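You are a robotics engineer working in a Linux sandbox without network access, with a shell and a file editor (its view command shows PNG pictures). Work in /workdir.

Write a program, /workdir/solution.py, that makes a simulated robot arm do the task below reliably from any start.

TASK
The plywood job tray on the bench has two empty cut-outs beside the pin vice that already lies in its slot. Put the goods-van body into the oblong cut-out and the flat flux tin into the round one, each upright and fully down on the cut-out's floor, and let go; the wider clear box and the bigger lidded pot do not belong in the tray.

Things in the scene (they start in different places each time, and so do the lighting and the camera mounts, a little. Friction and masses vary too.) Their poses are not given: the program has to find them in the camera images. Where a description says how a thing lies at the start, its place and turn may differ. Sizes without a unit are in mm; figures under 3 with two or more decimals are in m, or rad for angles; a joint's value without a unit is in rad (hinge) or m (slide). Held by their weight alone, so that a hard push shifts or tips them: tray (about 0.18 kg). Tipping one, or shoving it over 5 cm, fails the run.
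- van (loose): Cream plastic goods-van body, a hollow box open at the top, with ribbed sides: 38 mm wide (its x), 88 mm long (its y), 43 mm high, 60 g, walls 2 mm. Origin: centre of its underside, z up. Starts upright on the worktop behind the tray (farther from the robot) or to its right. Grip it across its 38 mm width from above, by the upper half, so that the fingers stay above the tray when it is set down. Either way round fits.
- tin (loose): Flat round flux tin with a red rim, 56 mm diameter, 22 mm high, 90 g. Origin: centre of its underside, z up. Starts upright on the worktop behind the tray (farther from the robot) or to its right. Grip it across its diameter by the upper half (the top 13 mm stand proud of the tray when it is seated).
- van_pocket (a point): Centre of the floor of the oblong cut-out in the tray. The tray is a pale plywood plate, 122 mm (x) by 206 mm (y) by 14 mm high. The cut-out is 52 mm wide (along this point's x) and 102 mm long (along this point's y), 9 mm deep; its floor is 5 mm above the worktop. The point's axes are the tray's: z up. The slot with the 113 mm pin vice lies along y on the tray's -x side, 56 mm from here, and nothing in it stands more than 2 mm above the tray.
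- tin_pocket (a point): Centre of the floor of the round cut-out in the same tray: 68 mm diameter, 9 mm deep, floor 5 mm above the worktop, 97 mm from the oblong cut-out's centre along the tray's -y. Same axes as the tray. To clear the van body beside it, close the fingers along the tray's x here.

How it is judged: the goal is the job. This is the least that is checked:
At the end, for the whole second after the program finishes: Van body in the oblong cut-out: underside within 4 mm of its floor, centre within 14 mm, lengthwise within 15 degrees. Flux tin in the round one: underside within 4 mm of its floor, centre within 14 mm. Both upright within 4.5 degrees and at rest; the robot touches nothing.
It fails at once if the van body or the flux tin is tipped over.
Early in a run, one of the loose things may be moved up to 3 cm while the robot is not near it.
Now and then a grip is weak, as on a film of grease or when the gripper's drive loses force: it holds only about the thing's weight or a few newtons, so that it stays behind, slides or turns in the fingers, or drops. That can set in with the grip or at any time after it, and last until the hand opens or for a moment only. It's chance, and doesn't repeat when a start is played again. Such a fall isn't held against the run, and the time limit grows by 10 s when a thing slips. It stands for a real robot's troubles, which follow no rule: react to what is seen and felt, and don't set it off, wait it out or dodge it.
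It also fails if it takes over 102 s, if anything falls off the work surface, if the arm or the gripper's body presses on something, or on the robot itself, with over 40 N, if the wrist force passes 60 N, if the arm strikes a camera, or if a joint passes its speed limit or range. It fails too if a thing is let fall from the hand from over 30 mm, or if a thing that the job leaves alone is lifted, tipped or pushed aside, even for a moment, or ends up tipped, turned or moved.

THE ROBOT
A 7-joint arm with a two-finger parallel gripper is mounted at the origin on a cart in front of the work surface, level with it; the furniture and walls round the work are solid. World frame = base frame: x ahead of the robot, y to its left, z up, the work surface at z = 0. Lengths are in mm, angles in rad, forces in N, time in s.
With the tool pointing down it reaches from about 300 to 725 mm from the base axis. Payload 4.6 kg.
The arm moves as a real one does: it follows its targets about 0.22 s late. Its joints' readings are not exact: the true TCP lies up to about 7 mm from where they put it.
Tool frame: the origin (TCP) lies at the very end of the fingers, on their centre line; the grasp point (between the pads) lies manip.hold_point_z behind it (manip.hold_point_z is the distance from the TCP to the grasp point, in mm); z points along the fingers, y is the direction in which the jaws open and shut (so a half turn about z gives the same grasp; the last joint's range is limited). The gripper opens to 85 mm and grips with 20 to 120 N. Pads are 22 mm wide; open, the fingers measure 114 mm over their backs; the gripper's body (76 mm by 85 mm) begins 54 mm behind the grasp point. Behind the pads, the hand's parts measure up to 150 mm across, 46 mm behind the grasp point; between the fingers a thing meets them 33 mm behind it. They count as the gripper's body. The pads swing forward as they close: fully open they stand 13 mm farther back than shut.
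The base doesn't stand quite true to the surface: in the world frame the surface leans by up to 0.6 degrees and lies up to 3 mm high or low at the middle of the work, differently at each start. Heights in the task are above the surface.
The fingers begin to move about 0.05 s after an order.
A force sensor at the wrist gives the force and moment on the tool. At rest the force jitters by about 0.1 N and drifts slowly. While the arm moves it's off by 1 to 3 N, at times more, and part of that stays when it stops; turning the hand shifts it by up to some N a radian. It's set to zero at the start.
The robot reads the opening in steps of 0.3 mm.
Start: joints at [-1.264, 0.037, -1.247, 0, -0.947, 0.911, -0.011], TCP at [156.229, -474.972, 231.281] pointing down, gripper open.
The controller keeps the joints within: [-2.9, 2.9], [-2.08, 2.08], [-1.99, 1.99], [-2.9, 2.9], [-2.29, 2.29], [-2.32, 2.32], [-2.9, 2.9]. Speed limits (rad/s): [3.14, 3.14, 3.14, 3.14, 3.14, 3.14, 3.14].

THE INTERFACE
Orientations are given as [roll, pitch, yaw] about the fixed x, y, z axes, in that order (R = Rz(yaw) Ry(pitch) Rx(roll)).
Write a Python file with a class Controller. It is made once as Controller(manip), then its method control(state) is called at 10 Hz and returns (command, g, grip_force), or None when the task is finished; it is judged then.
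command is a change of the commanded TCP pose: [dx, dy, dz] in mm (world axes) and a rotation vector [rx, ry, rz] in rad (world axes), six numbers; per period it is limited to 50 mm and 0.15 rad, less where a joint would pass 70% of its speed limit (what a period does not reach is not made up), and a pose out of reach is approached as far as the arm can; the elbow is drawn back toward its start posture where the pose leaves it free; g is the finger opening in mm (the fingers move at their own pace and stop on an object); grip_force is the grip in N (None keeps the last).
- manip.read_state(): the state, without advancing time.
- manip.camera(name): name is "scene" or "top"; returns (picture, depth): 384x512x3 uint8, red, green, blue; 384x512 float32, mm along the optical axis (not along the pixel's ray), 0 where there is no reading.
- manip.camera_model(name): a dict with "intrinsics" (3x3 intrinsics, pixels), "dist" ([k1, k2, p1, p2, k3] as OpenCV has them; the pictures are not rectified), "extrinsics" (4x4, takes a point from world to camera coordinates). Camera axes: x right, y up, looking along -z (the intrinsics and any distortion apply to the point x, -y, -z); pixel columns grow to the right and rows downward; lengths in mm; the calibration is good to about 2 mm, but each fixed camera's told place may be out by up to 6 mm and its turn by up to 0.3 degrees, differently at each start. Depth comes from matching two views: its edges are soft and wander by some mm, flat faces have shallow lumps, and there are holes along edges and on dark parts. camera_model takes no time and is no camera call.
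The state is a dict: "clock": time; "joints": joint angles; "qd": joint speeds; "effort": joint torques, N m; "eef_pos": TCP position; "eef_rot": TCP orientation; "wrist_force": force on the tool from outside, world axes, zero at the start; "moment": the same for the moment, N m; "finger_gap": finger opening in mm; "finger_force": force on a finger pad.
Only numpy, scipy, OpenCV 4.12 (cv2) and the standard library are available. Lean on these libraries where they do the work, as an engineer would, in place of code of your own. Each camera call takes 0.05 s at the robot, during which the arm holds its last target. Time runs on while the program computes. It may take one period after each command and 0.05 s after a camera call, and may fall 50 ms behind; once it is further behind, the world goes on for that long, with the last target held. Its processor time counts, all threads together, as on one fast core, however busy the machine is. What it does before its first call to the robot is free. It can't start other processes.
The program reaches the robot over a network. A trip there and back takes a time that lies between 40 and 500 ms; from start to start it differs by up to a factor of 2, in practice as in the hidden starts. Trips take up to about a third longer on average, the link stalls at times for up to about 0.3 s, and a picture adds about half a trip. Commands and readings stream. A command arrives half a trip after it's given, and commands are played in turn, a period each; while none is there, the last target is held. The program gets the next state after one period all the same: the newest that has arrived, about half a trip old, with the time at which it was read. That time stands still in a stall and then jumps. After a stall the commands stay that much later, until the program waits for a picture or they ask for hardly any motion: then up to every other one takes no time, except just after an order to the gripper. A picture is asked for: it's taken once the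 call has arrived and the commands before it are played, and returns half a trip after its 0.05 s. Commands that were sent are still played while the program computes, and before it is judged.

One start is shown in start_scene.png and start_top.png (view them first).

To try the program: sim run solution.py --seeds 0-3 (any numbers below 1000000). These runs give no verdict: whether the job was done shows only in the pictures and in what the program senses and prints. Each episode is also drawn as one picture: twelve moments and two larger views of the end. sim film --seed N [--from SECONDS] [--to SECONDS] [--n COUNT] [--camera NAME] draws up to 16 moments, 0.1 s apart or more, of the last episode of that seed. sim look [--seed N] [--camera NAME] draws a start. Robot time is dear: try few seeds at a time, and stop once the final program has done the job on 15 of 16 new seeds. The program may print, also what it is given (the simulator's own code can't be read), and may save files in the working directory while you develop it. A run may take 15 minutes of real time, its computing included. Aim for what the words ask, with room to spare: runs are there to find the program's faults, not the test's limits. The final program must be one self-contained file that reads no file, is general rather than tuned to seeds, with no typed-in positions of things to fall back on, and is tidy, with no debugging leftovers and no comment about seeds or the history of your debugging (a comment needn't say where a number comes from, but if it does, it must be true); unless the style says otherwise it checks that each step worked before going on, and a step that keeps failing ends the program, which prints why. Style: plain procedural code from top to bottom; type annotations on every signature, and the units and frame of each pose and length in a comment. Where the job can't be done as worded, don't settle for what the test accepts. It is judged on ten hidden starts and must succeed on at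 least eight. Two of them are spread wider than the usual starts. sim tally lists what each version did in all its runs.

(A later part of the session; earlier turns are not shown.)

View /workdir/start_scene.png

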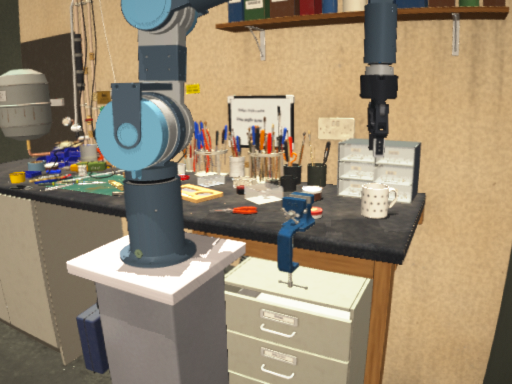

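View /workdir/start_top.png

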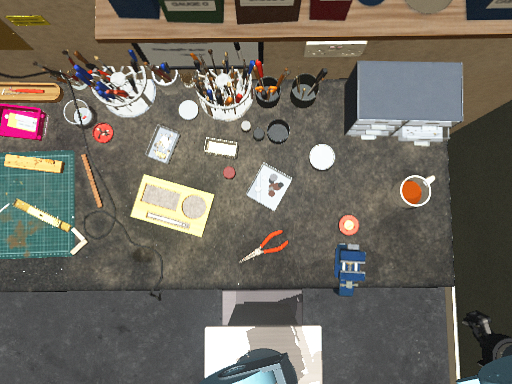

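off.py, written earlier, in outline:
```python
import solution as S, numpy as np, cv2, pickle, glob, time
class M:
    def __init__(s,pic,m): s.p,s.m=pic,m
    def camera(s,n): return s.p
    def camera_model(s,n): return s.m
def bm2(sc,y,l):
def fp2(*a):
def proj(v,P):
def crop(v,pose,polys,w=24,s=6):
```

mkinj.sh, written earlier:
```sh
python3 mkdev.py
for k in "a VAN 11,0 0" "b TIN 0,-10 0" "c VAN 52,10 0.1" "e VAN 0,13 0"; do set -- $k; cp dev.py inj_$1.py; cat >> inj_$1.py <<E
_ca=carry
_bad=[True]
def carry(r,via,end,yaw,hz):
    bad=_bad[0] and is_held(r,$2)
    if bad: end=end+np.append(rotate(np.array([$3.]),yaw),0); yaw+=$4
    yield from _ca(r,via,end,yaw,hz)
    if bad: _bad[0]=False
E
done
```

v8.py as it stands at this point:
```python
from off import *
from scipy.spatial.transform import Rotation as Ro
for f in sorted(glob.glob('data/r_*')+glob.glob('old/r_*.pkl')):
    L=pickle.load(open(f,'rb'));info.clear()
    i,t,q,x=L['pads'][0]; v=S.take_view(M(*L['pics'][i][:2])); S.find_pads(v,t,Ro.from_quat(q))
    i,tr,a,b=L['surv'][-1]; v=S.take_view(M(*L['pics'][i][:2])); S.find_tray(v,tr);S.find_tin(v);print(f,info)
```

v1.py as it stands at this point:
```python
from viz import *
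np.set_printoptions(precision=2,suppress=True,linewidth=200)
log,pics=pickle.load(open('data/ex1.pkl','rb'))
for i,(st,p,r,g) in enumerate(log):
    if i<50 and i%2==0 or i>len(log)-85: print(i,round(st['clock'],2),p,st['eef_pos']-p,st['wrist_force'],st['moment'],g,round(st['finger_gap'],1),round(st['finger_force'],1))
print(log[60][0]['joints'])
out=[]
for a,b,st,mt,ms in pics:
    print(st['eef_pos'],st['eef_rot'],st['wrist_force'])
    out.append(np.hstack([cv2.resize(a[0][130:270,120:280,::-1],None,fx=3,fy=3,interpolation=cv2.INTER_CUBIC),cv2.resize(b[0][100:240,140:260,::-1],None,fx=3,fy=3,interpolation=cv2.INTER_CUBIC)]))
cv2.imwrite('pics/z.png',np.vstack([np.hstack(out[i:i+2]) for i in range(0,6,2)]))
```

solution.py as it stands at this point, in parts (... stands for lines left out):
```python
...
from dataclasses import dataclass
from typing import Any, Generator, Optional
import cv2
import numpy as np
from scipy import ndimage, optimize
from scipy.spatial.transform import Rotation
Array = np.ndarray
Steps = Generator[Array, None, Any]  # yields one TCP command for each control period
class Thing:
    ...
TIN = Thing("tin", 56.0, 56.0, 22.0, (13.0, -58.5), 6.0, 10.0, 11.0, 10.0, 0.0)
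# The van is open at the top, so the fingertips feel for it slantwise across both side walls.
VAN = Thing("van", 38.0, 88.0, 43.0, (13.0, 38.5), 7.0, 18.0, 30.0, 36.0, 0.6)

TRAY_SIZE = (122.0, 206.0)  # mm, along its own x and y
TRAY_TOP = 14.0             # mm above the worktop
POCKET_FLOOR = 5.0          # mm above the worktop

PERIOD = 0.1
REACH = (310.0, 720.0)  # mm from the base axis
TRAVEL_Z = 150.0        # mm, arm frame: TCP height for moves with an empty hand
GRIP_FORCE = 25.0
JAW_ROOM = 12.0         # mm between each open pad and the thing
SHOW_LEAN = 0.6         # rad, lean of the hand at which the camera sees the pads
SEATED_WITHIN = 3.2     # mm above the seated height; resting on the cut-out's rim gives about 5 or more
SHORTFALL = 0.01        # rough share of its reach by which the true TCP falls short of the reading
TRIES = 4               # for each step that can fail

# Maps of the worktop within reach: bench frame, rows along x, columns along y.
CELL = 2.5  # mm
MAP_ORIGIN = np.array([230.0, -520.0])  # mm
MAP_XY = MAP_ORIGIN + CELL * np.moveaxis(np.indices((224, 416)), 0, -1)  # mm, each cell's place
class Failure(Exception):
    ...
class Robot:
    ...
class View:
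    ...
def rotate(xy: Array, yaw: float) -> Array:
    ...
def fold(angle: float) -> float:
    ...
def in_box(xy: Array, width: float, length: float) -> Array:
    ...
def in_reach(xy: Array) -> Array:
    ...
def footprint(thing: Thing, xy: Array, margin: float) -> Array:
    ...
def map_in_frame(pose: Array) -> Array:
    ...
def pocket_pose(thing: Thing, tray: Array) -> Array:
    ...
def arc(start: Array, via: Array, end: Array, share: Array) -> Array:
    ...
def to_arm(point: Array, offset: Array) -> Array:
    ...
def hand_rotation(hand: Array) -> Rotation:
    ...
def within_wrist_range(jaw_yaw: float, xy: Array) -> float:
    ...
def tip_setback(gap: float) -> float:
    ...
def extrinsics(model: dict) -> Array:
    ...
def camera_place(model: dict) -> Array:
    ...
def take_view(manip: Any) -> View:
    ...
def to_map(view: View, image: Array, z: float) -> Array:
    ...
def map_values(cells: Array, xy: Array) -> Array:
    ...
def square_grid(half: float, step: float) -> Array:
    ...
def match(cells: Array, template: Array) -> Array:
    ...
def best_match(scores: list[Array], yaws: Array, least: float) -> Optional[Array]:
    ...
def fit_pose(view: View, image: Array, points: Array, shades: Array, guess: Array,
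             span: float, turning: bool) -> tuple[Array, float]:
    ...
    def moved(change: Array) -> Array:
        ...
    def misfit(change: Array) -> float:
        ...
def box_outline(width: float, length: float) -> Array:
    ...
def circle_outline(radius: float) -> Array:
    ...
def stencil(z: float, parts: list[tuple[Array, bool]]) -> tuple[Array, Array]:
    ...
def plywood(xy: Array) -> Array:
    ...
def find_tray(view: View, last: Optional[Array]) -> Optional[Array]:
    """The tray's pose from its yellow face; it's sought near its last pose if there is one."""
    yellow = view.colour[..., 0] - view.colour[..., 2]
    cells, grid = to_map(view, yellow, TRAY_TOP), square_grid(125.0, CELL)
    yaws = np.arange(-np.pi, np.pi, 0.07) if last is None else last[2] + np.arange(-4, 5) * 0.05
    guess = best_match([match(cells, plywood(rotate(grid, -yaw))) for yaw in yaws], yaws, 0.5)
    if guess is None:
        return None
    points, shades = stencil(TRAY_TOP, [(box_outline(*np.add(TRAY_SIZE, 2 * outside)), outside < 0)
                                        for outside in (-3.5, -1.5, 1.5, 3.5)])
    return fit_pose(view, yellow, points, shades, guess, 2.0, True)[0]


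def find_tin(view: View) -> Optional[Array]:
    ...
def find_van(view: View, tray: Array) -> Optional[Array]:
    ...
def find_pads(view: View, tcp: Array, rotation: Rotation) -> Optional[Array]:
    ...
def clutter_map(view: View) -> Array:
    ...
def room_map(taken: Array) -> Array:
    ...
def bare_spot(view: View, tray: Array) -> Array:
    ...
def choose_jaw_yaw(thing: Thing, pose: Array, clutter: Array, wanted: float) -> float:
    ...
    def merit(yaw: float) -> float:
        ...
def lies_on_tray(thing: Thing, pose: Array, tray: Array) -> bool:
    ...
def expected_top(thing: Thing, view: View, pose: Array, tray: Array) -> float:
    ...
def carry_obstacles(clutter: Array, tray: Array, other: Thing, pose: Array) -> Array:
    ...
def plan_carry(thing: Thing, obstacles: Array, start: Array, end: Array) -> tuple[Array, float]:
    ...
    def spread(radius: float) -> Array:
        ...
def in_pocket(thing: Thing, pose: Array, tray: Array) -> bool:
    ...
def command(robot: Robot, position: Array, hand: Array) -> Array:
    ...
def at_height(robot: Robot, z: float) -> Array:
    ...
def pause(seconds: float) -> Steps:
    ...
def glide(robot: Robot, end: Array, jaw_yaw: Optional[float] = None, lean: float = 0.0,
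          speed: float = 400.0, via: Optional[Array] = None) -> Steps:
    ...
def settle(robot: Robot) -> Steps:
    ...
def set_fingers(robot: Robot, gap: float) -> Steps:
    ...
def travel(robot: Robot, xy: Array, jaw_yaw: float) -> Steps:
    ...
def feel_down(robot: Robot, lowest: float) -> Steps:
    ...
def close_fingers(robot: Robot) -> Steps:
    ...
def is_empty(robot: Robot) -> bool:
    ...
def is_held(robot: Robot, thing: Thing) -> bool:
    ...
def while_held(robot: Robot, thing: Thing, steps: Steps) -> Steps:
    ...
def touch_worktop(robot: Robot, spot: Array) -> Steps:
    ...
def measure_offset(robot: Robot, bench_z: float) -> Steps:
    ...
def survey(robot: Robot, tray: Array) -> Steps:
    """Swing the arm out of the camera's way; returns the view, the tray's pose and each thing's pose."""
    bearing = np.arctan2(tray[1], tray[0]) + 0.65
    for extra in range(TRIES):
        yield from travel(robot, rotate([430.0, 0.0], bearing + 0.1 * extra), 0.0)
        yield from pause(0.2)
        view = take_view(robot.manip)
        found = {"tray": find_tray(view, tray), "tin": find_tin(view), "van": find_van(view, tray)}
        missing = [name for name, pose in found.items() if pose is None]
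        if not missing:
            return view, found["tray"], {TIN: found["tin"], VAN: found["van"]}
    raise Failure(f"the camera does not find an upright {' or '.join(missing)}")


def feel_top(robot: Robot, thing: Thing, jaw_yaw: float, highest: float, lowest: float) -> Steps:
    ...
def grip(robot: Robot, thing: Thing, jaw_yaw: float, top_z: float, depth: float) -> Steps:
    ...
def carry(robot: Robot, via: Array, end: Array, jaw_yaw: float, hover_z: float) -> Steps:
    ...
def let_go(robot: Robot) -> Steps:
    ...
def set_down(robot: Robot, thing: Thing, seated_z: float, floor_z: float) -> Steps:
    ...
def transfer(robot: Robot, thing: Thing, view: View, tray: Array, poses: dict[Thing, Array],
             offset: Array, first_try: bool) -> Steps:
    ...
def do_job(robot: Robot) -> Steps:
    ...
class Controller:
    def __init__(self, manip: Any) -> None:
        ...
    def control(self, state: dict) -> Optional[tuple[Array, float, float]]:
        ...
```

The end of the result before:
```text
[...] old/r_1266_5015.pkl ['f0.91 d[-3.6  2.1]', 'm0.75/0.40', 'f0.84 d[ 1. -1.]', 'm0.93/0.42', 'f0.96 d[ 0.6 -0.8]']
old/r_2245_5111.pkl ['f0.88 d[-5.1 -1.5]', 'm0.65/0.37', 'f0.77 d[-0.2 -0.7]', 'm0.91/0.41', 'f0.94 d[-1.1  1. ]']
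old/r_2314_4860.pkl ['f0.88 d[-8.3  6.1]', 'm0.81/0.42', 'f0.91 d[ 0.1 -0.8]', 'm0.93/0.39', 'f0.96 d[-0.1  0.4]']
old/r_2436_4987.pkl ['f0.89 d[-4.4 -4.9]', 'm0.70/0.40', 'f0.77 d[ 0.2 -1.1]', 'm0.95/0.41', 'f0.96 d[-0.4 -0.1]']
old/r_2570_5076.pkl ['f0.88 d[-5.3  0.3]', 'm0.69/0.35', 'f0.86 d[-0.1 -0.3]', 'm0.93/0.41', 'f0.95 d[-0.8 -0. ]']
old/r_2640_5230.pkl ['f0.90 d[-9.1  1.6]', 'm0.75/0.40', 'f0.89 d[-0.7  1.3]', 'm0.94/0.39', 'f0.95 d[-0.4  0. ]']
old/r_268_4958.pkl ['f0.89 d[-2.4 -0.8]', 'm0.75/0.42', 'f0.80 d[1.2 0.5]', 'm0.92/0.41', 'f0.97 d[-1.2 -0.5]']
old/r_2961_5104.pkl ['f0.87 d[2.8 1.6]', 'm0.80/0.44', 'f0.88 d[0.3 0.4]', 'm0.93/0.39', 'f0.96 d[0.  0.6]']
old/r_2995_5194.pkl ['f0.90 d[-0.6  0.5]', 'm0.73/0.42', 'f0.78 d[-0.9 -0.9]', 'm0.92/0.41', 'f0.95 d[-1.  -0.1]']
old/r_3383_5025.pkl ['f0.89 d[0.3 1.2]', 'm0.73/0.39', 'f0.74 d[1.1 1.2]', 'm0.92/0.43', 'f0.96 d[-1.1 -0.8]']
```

```bash
cd /workdir; python3 - <<'E'
s=open('solution.py').read()
def R(a,b,n=1):
    global s
    assert s.count(a)==n,(a,s.count(a)); s=s.replace(a,b)
R("it's sought near its last pose if there is one.","only yaws near its last pose's are tried, if there is one.")
R("    yellow = view.colour[..., 0] - view.colour[..., 2]\n    cells, grid = to_map(view, yellow, TRAY_TOP), square_grid(125.0, CELL)","    yellow = view.colour[..., 0] - view.colour[..., 2]\n    cells, grid = to_map(view, np.minimum(yellow, 60.0), TRAY_TOP), square_grid(125.0, CELL)")
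R('''        found = {"tray": find_tray(view, tray), "tin": find_tin(view), "van": find_van(view, tray)}
''','''        found = {"tray": find_tray(view, tray), "tin": find_tin(view)}
        found["van"] = find_van(view, tray if found["tray"] is None else found["tray"])
''')
R("GRIP_FORCE = 25.0\n","GRIP_FORCE = 25.0       # N\n");R("PERIOD = 0.1\n","PERIOD = 0.1            # s\n")
open('solution.py','w').write(s)
E
cat > v9.py <<'E'
from off import *
for f in ['old/r_2245_5111.pkl','old/r_2570_5076.pkl','old/r_2995_5194.pkl','old/r_2961_5104.pkl']:
    L=pickle.load(open(f,'rb'))
    for i,tr,a,b in (L['surv'][0],L['surv'][-1]):
      for g in (0.6,1,1.15):
        (im,d),m=L['pics'][i][:2];info.clear()
        v=S.take_view(M((np.clip(im*float(g),0,255),d),m)); t=S.find_tray(v,None);p=S.find_tin(v);q=S.find_van(v,tr)
        print(f[4:],i,g,[x for x in info if x[0]=='m'],[None if x is None else round(float(np.linalg.norm(x[:2]-y[:2])),1) for x,y in ((t,tr),(p,a),(q,b))])
E
python3 v9.py
```

```text
r_2245_5111.pkl 2 0.6 ['m0.83/0.45', 'm0.92/0.40', 'm0.79/0.50'] [0.0, 0.0, 0.0]
r_2245_5111.pkl 2 1 ['m0.84/0.44', 'm0.92/0.40', 'm0.79/0.49'] [0.0, 0.0, 0.0]
r_2245_5111.pkl 2 1.15 ['m0.70/0.37', 'm0.89/0.41', 'm0.79/0.50'] [4.5, 0.3, 0.1]
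r_2245_5111.pkl 4 0.6 ['m0.72/0.41', 'm0.91/0.41', 'm0.76/0.54'] [0.0, 0.0, 0.0]
r_2245_5111.pkl 4 1 ['m0.75/0.42', 'm0.91/0.41', 'm0.77/0.53'] [0.0, 0.0, 0.0]
r_2245_5111.pkl 4 1.15 ['m0.61/0.36', 'm0.89/0.41', 'm0.71/0.53'] [4.1, 0.0, 0.6]
r_2570_5076.pkl 2 0.6 ['m0.86/0.41', 'm0.94/0.41', 'm0.79/0.47'] [0.0, 0.0, 0.0]
r_2570_5076.pkl 2 1 ['m0.86/0.42', 'm0.94/0.41', 'm0.78/0.46'] [0.0, 0.0, 0.0]
r_2570_5076.pkl 2 1.15 ['m0.77/0.37', 'm0.91/0.41', 'm0.78/0.47'] [0.3, 0.0, 0.1]
r_2570_5076.pkl 4 0.6 ['m0.76/0.38', 'm0.93/0.41', 'm0.75/0.45'] [0.0, 0.0, 0.0]
r_2570_5076.pkl 4 1 ['m0.78/0.39', 'm0.93/0.41', 'm0.76/0.47'] [0.0, 0.0, 0.0]
r_2570_5076.pkl 4 1.15 ['m0.69/0.33', 'm0.91/0.41', 'm0.71/0.49'] [0.2, 0.0, 0.3]
r_2995_5194.pkl 2 0.6 ['m0.86/0.47', 'm0.93/0.41', 'm0.82/0.49'] [0.2, 0.0, 0.1]
r_2995_5194.pkl 2 1 ['m0.86/0.47', 'm0.93/0.41', 'm0.80/0.49'] [0.2, 0.0, 0.1]
r_2995_5194.pkl 2 1.15 ['m0.84/0.46', 'm0.93/0.41', 'm0.79/0.48'] [2.5, 0.2, 0.1]
r_2995_5194.pkl 4 0.6 ['m0.78/0.44', 'm0.92/0.41', 'm0.80/0.48'] [0.2, 0.0, 1.0]
r_2995_5194.pkl 4 1 ['m0.77/0.44', 'm0.92/0.41', 'm0.79/0.48'] [0.2, 0.0, 1.0]
r_2995_5194.pkl 4 1.15 ['m0.76/0.44', 'm0.91/0.41', 'm0.76/0.47'] [2.5, 0.0, 0.7]
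r_2961_5104.pkl 2 0.6 ['m0.92/0.47', 'm0.90/0.40', 'm0.78/0.53'] [0.1, 0.0, 0.0]
r_2961_5104.pkl 2 1 ['m0.89/0.45', 'm0.90/0.40', 'm0.75/0.52'] [0.1, 0.0, 0.0]
r_2961_5104.pkl 2 1.15 ['m0.88/0.45', 'm0.89/0.40', 'm0.75/0.53'] [0.1, 0.1, 0.2]
r_2961_5104.pkl 4 0.6 ['m0.83/0.45', 'm0.93/0.39', 'm0.77/0.53'] [0.0, 0.0, 0.0]
r_2961_5104.pkl 4 1 ['m0.79/0.42', 'm0.93/0.39', 'm0.74/0.52'] [0.0, 0.0, 0.0]
r_2961_5104.pkl 4 1.15 ['m0.79/0.42', 'm0.92/0.40', 'm0.73/0.52'] [0.1, 0.3, 0.2]
```

```bash
cd /workdir; sed -i 's/return fit_pose(view, yellow, points, shades, guess, 2.0, True)\[0\]/return fit_pose(view, view.colour[..., 1], points, shades, guess, 2.0, True)[0]/; s/The tray.s pose from its yellow face; only yaws near its last pose.s are tried, if there is one./The tray'"'"'s pose from its yellow face and bright outline; given a last pose, only yaws near it are tried./' solution.py; cat > v9.py <<'E'
from off import *
for f in sorted(glob.glob('data/r_*')+glob.glob('old/r_*.pkl')):
    L=pickle.load(open(f,'rb'));o=[]
    for i,tr,a,b in (L['surv'][0],L['surv'][-1]):
      for g in (1,1.15):
        (im,d),m=L['pics'][i][:2];info.clear()
        v=S.take_view(M((np.clip(im*float(g),0,255),d),m)); t=S.find_tray(v,tr);o.append((t-tr)*[1,1,57])
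    print(f,*o,info)
E
python3 v9.py; grep -n "tray's pose from" solution.py
```

```text
data/r_1266_5015.pkl [ 0.07 -0.02 -0.04] [ 0.01 -0.02 -0.04] [ 0.06 -0.13 -0.11] [-0.01 -0.08 -0.1 ] ['m0.72/0.38', 'f0.95 d[ 0.6 -1.3]']
data/r_1552_5191.pkl [0.08 0.13 0.02] [0.14 0.19 0.05] [0.14 0.12 0.07] [0.16 0.18 0.09] ['m0.78/0.42', 'f0.96 d[-0.1  1.1]']
data/r_268_4958.pkl [-0.17  0.16 -0.18] [-0.13  0.18 -0.15] [-0.11  0.19 -0.12] [-0.09  0.2  -0.14] ['m0.79/0.43', 'f0.94 d[1.1 0.7]']
data/r_3595_4947.pkl [ 0.03  0.24 -0.05] [ 0.07  0.26 -0.07] [ 0.08  0.36 -0.06] [ 0.08  0.36 -0.06] ['m0.78/0.43', 'f0.95 d[-0.9  0.5]']
data/r_62_5074.pkl [-0.13  0.16 -0.03] [-0.06  0.11 -0.05] [-0.11  0.16 -0.01] [-0.11  0.17 -0.01] ['m0.79/0.44', 'f0.95 d[ 1.  -0.2]']
old/r_-327_4982.pkl [ 0.27  0.2  -0.06] [ 0.21  0.21 -0.03] [ 0.2   0.21 -0.  ] [ 0.2   0.21 -0.  ] ['m0.75/0.42', 'f0.94 d[0.3 0.7]']
old/r_1266_5015.pkl [ 0.06 -0.05 -0.04] [ 0.04 -0.01 -0.03] [ 0.07 -0.05 -0.04] [ 0.04 -0.07 -0.01] ['m0.72/0.38', 'f0.95 d[ 1. -1.]']
old/r_2245_5111.pkl [0.25 0.25 0.04] [ 0.22  0.28 -0.  ] [0.21 0.24 0.08] [0.22 0.26 0.04] ['m0.62/0.33', 'f0.93 d[ 0.  -0.5]']
old/r_2314_4860.pkl [-0.09 -0.11  0.01] [-0.05 -0.1   0.05] [-0.1  -0.09  0.03] [-0.03 -0.1   0.02] ['m0.75/0.41', 'f0.97 d[ 0.1 -0.9]']
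old/r_2436_4987.pkl [0.06 0.19 0.03] [ 0.01  0.18 -0.01] [0.11 0.17 0.  ] [ 0.05  0.21 -0.06] ['m0.72/0.41', 'f0.95 d[ 0.2 -0.8]']
old/r_2570_5076.pkl [ 0.06  0.12 -0.18] [ 0.12  0.08 -0.19] [ 0.17  0.12 -0.22] [ 0.16  0.1  -0.21] ['m0.69/0.32', 'f0.95 d[ 0.  -0.2]']
old/r_2640_5230.pkl [ 0.2   0.02 -0.03] [ 0.17  0.1  -0.03] [ 0.21  0.03 -0.02] [0.18 0.11 0.  ] ['m0.78/0.42', 'f0.96 d[-0.6 -1.1]']
old/r_268_4958.pkl [-0.19  0.2  -0.07] [-0.17  0.18 -0.04] [-0.17  0.15 -0.12] [-0.16  0.17 -0.11] ['m0.79/0.43', 'f0.94 d[1.1 0.7]']
old/r_2961_5104.pkl [ 0.18  0.12 -0.05] [ 0.17  0.13 -0.08] [ 0.21  0.11 -0.04] [ 0.23  0.09 -0.02] ['m0.79/0.43', 'f0.96 d[0.5 0.4]']
old/r_2995_5194.pkl [0.23 0.49 0.  ] [ 0.23  0.5  -0.01] [ 0.21  0.49 -0.05] [ 0.17  0.48 -0.05] ['m0.76/0.44', 'f0.94 d[-0.8 -0.5]']
old/r_3383_5025.pkl [ 0.4   0.33 -0.11] [ 0.31  0.41 -0.11] [ 0.32  0.4  -0.06] [ 0.25  0.5  -0.05] ['m0.75/0.37', 'f0.92 d[1.3 1.6]']
277:    """The tray's pose from its yellow face and bright outline; given a last pose, only yaws near it are tried."""
```

```bash
cd /workdir; sim run solution.py --seeds 100-107
```

```text
seed 100: ran (63.83 s, 1.62 s of it while the program computed)
  peaks (forces smoothed over 0.04 s; joint_speed as a share of its limit): {'wrist_N': 24.72, 'joint_speed': 0.36}
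  printed:
    tin: touched down +0.0 mm from the seated height
    van: touched down -0.2 mm from the seated height
    tin: seen in its cut-out, 0.7 mm off centre
    van: seen in its cut-out, 1.8 mm off centre
seed 101: ran (70.34 s, 1.61 s of it while the program computed)
  peaks (forces smoothed over 0.04 s; joint_speed as a share of its limit): {'wrist_N': 22.8, 'joint_speed': 0.36}
  printed:
    tin: touched down +0.1 mm from the seated height
    van: touched down -0.6 mm from the seated height
    tin: seen in its cut-out, 0.3 mm off centre
    van: seen in its cut-out, 0.8 mm off centre
seed 102: ran (69.62 s, 1.62 s of it while the program computed)
  peaks (forces smoothed over 0.04 s; joint_speed as a share of its limit): {'wrist_N': 23.12, 'joint_speed': 0.36}
  printed:
    tin: touched down +0.3 mm from the seated height
    van: touched down +1.1 mm from the seated height
    tin: seen in its cut-out, 0.7 mm off centre
    van: seen in its cut-out, 4.9 mm off centre
seed 103: ran (64.53 s, 1.62 s of it while the program computed)
  peaks (forces smoothed over 0.04 s; joint_speed as a share of its limit): {'wrist_N': 23.91, 'joint_speed': 0.36}
  printed:
    tin: poor grip, 4 N at 55.3 mm
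    tin: touched down +0.3 mm from the seated height
    van: touched down -0.1 mm from the seated height
    tin: seen in its cut-out, 0.8 mm off centre
    van: seen in its cut-out, 0.1 mm off centre
seed 104: ran (67.14 s, 1.69 s of it while the program computed)
  peaks (forces smoothed over 0.04 s; joint_speed as a share of its limit): {'wrist_N': 20.84, 'joint_speed': 0.36}
  printed:
    tin: touched down +0.6 mm from the seated height
    van: touched down +0.7 mm from the seated height
    tin: seen in its cut-out, 1.0 mm off centre
    van: seen in its cut-out, 2.8 mm off centre
seed 105: ran (76.13 s, 1.6 s of it while the program computed)
  peaks (forces smoothed over 0.04 s; joint_speed as a share of its limit): {'wrist_N': 22.8, 'joint_speed': 0.39}
  printed:
    van: touched down -0.1 mm from the seated height
    tin: touched down +0.1 mm from the seated height
    van: seen in its cut-out, 2.2 mm off centre
    tin: seen in its cut-out, 1.3 mm off centre
seed 106: ran (72.8 s, 1.6 s of it while the program computed)
  peaks (forces smoothed over 0.04 s; joint_speed as a share of its limit): {'wrist_N': 19.87, 'joint_speed': 0.44}
  printed:
    van: touched down +1.6 mm from the seated height
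    tin: touched down +1.2 mm from the seated height
    van: seen in its cut-out, 1.8 mm off centre
    tin: seen in its cut-out, 1.2 mm off centre
seed 107: ran (70.69 s, 1.69 s of it while the program computed)
  peaks (forces smoothed over 0.04 s; joint_speed as a share of its limit): {'wrist_N': 24.35, 'joint_speed': 0.42}
  printed:
    tin: touched down -0.1 mm from the seated height
    van: touched down -0.6 mm from the seated height
    tin: seen in its cut-out, 0.9 mm off centre
    van: seen in its cut-out, 1.8 mm off centre
seed 100 drawn, picture: /workdir/pics/film_58_100.png
seed 101 drawn, picture: /workdir/pics/film_58_101.png
seed 102 drawn, picture: /workdir/pics/film_58_102.png
seed 103 drawn, picture: /workdir/pics/film_58_103.png
seed 104 drawn, picture: /workdir/pics/film_58_104.png
seed 105 drawn, picture: /workdir/pics/film_58_105.png
seed 106 drawn, picture: /workdir/pics/film_58_106.png
seed 107 drawn, picture: /workdir/pics/film_58_107.png
8 run
```

```bash
cd /workdir; sim run solution.py --seeds 108-115 | grep -v drawn; cat > ends.py <<'E'
import cv2,glob,numpy as np
t=[]
for s in range(100,116):
    f=sorted(glob.glob('pics/film_*_%d.png'%s))[-1]; im=cv2.imread(f)[675:,:600]
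    c=cv2.resize(im[140:300,120:400],None,fx=1.6,fy=1.6,interpolation=cv2.INTER_CUBIC); c=np.clip(c*1.4,0,255).astype(np.uint8)
    cv2.putText(c,str(s),(4,18),0,.6,(0,255,255),2); t.append(c)
cv2.imwrite('pics/ends.png',np.vstack([np.hstack(t[i:i+4]) for i in range(0,16,4)]))
E
python3 ends.py
```

View /workdir/pics/ends.png

View /workdir/pics/film_58_105.png

```text
seed 108: ran (65.9 s, 1.67 s of it while the program computed)
  peaks (forces smoothed over 0.04 s; joint_speed as a share of its limit): {'wrist_N': 23.62, 'joint_speed': 0.36}
  printed:
    tin: touched down +0.8 mm from the seated height
    van: touched down +0.9 mm from the seated height
    tin: seen in its cut-out, 0.2 mm off centre
    van: seen in its cut-out, 0.7 mm off centre
seed 109: ran (67.63 s, 1.64 s of it while the program computed)
  peaks (forces smoothed over 0.04 s; joint_speed as a share of its limit): {'wrist_N': 20.67, 'joint_speed': 0.38}
  printed:
    tin: touched down -0.6 mm from the seated height
    van: touched down -1.8 mm from the seated height
    tin: seen in its cut-out, 1.5 mm off centre
    van: seen in its cut-out, 0.5 mm off centre
seed 110: ran (67.37 s, 1.57 s of it while the program computed)
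  peaks (forces smoothed over 0.04 s; joint_speed as a share of its limit): {'wrist_N': 23.43, 'joint_speed': 0.36}
  printed:
    tin: touched down +0.7 mm from the seated height
    van: touched down +0.7 mm from the seated height
    tin: seen in its cut-out, 0.3 mm off centre
    van: seen in its cut-out, 0.7 mm off centre
seed 111: ran (74.62 s, 1.67 s of it while the program computed)
  peaks (forces smoothed over 0.04 s; joint_speed as a share of its limit): {'wrist_N': 24.14, 'joint_speed': 0.36}
  printed:
    tin: touched down -0.2 mm from the seated height
    van: touched down -1.4 mm from the seated height
    tin: seen in its cut-out, 0.1 mm off centre
    van: seen in its cut-out, 0.9 mm off centre
seed 112: ran (73.66 s, 1.61 s of it while the program computed)
  peaks (forces smoothed over 0.04 s; joint_speed as a share of its limit): {'wrist_N': 24.52, 'joint_speed': 0.36}
  printed:
    tin: touched down -0.5 mm from the seated height
    van: touched down -1.0 mm from the seated height
    tin: seen in its cut-out, 0.8 mm off centre
    van: seen in its cut-out, 0.7 mm off centre
seed 113: ran (68.58 s, 1.66 s of it while the program computed)
  peaks (forces smoothed over 0.04 s; joint_speed as a share of its limit): {'wrist_N': 20.9, 'joint_speed': 0.36}
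  printed:
    tin: touched down +0.6 mm from the seated height
    van: touched down +0.5 mm from the seated height
    tin: seen in its cut-out, 0.9 mm off centre
    van: seen in its cut-out, 1.0 mm off centre
seed 114: ran (75.78 s, 1.72 s of it while the program computed)
  peaks (forces smoothed over 0.04 s; joint_speed as a share of its limit): {'wrist_N': 24.94, 'joint_speed': 0.37}
  printed:
    tin: touched down +0.2 mm from the seated height
    van: touched down -0.8 mm from the seated height
    tin: seen in its cut-out, 0.6 mm off centre
    van: seen in its cut-out, 0.5 mm off centre
seed 115: ran (74.18 s, 1.83 s of it while the program computed)
  peaks (forces smoothed over 0.04 s; joint_speed as a share of its limit): {'wrist_N': 25.05, 'joint_speed': 0.36}
  printed:
    tin: touched down -0.0 mm from the seated height
    van: touched down -0.7 mm from the seated height
    tin: seen in its cut-out, 0.6 mm off centre
    van: seen in its cut-out, 0.5 mm off centre
8 run
```

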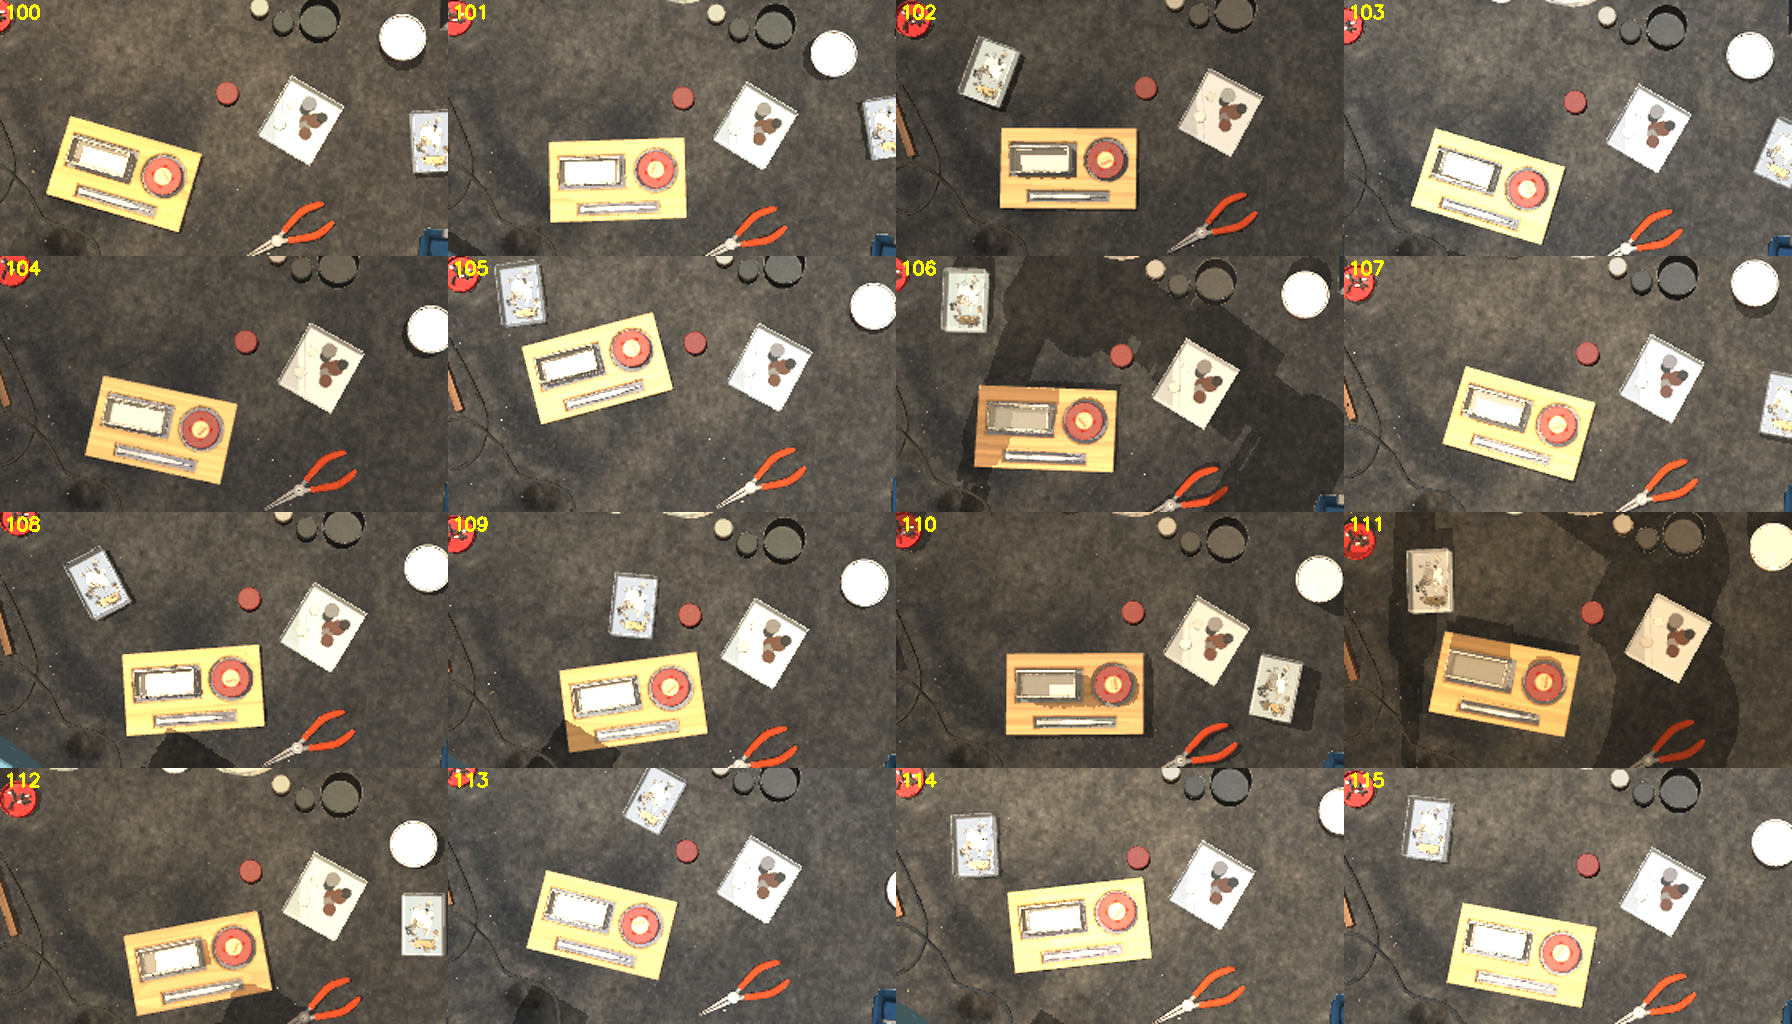

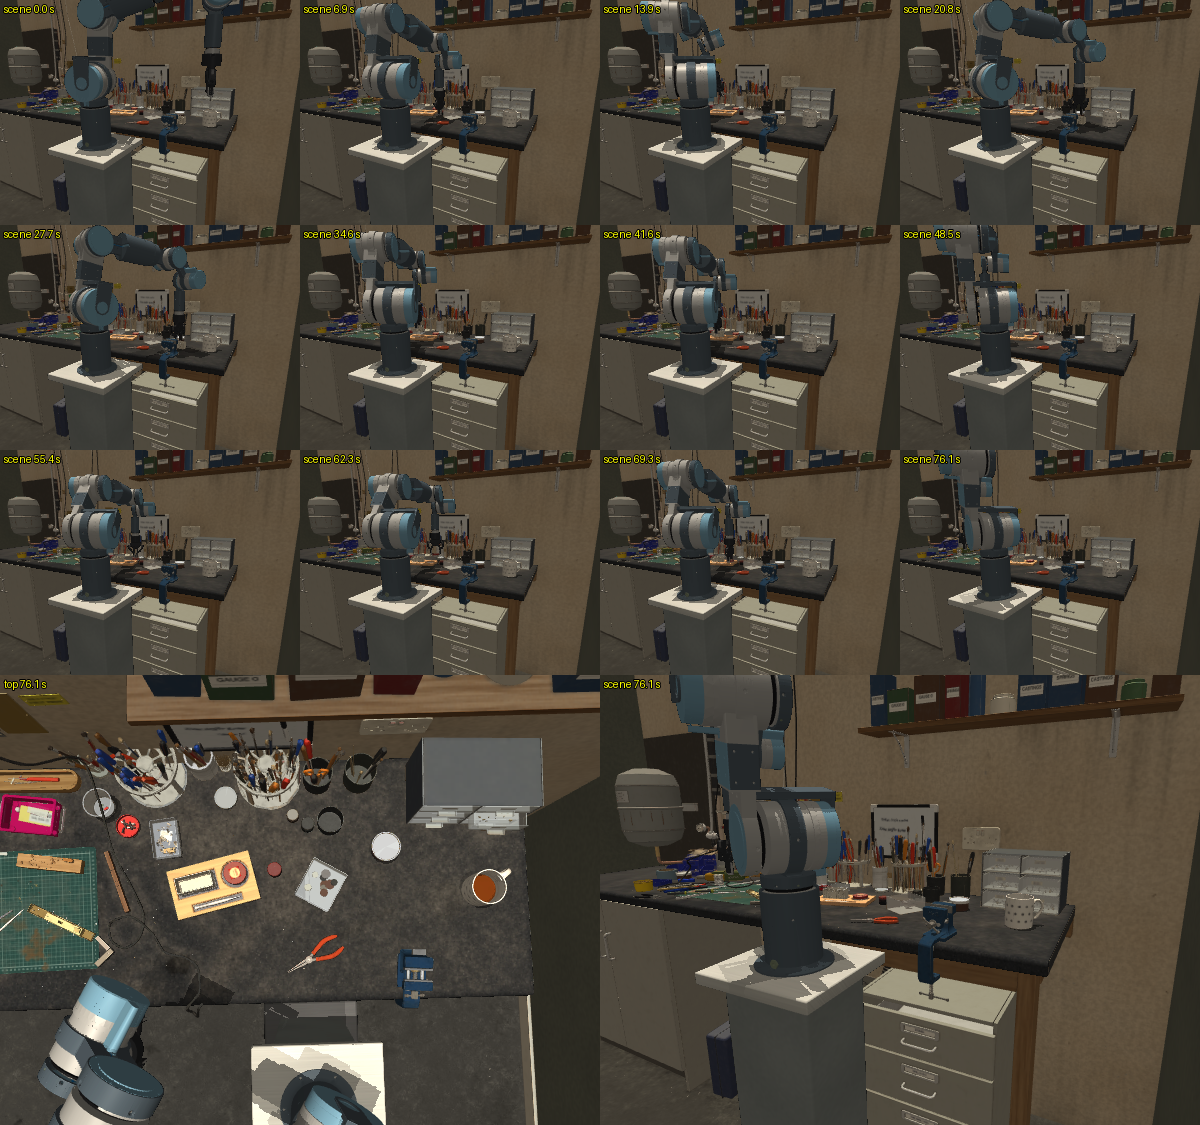

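```bash
cd /workdir; for s in $(seq 100 115); do sim look --seed $s --camera top; done | tail -2; python3 - <<'E'
import cv2,glob,numpy as np
t=[]
for s in range(100,116):
    e=cv2.imread(sorted(glob.glob('pics/film_*_%d.png'%s))[-1])[675:,:600]
    f=[x for x in glob.glob('pics/*%d*'%s) if 'film' not in x][0]
    a=cv2.resize(cv2.imread(f),(600,450),interpolation=cv2.INTER_AREA)
    g=lambda x:(lambda y:np.clip(y/np.median(y[150:300,150:450])*55,0,150)*1.7)(cv2.cvtColor(x,cv2.COLOR_BGR2GRAY).astype(float))
    c=np.dstack([g(e),g(e),g(a)])[110:300,110:520].astype(np.uint8); cv2.putText(c,str(s),(4,185),0,.5,(0,255,255),1); t.append(c)
cv2.imwrite('pics/z.png',np.vstack([np.hstack(t[i:i+4]) for i in range(0,16,4)]))
E
sim tally | tail -8; grep -n -i -E "seed|debug|pickle|open\(" solution.py
```

View /workdir/pics/z.png

```text
picture: /workdir/pics/look_15.png
picture: /workdir/pics/look_16.png
version 12, inj_d.py: 1 runs, on seeds 12; peak wrist force 22 N, highest fall 0 mm, largest shift of a thing to be left alone 0 mm
version 13, inj_a.py: 2 runs, on seeds 10,13; peak wrist force 24 N, highest fall 1 mm, largest shift of a thing to be left alone 0 mm
version 14, inj_b.py: 1 runs, on seeds 10; peak wrist force 24 N, highest fall 1 mm, largest shift of a thing to be left alone 0 mm
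version 15, inj_c.py: 1 runs, on seeds 12; peak wrist force 22 N, highest fall 0 mm, largest shift of a thing to be left alone 0 mm
version 16, inj_a.py: 1 runs, on seeds 13; peak wrist force 23 N, highest fall 0 mm, largest shift of a thing to be left alone 0 mm
version 17, inj_c.py: 1 runs, on seeds 12; peak wrist force 22 N, highest fall 0 mm, largest shift of a thing to be left alone 0 mm
version 18, inj_d.py: 1 runs, on seeds 7; peak wrist force 20 N, highest fall 0 mm, largest shift of a thing to be left alone 0 mm
version 19, solution.py as it stands: 16 runs, on seeds 100-115; peak wrist force 25 N, highest fall 0 mm, largest shift of a thing to be left alone 0 mm
Traceback (most recent call last):
  File "<stdin>", line 5, in <module>
IndexError: list index out of range
```

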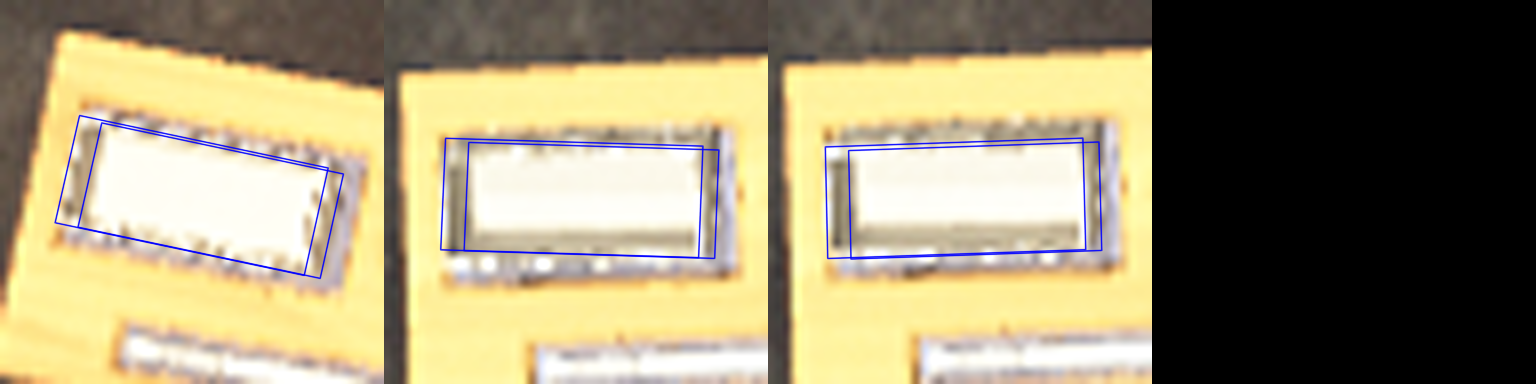

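```bash
cd /workdir; sim tally; mkdir -p dev; mv cap.py viz.py z.py ex*.py g.py off.py v[0-9].py kin*.py inj_*.py dev.py mkdev.py mkinj.sh ends.py data old dev/; rm -rf __pycache__; ls
```

```text
versions 1-7: 32 runs
version 8, dev.py: 6 runs, on seeds 5-10; peak wrist force 30 N, highest fall 0 mm, largest shift of a thing to be left alone 0 mm
version 9, inj_a.py: 2 runs, on seeds 10; peak wrist force 24 N, highest fall 0 mm, largest shift of a thing to be left alone 0 mm
version 10, inj_b.py: 1 runs, on seeds 10; peak wrist force 24 N, highest fall 1 mm, largest shift of a thing to be left alone 0 mm
version 11, inj_c.py: 1 runs, on seeds 11; peak wrist force 26 N, highest fall 0 mm, largest shift of a thing to be left alone 0 mm
version 12, inj_d.py: 1 runs, on seeds 12; peak wrist force 22 N, highest fall 0 mm, largest shift of a thing to be left alone 0 mm
version 13, inj_a.py: 2 runs, on seeds 10,13; peak wrist force 24 N, highest fall 1 mm, largest shift of a thing to be left alone 0 mm
version 14, inj_b.py: 1 runs, on seeds 10; peak wrist force 24 N, highest fall 1 mm, largest shift of a thing to be left alone 0 mm
version 15, inj_c.py: 1 runs, on seeds 12; peak wrist force 22 N, highest fall 0 mm, largest shift of a thing to be left alone 0 mm
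version 16, inj_a.py: 1 runs, on seeds 13; peak wrist force 23 N, highest fall 0 mm, largest shift of a thing to be left alone 0 mm
version 17, inj_c.py: 1 runs, on seeds 12; peak wrist force 22 N, highest fall 0 mm, largest shift of a thing to be left alone 0 mm
version 18, inj_d.py: 1 runs, on seeds 7; peak wrist force 20 N, highest fall 0 mm, largest shift of a thing to be left alone 0 mm
version 19, solution.py as it stands: 16 runs, on seeds 100-115; peak wrist force 25 N, highest fall 0 mm, largest shift of a thing to be left alone 0 mm
dev
pics
solution.py
start_scene.png
start_top.png
```

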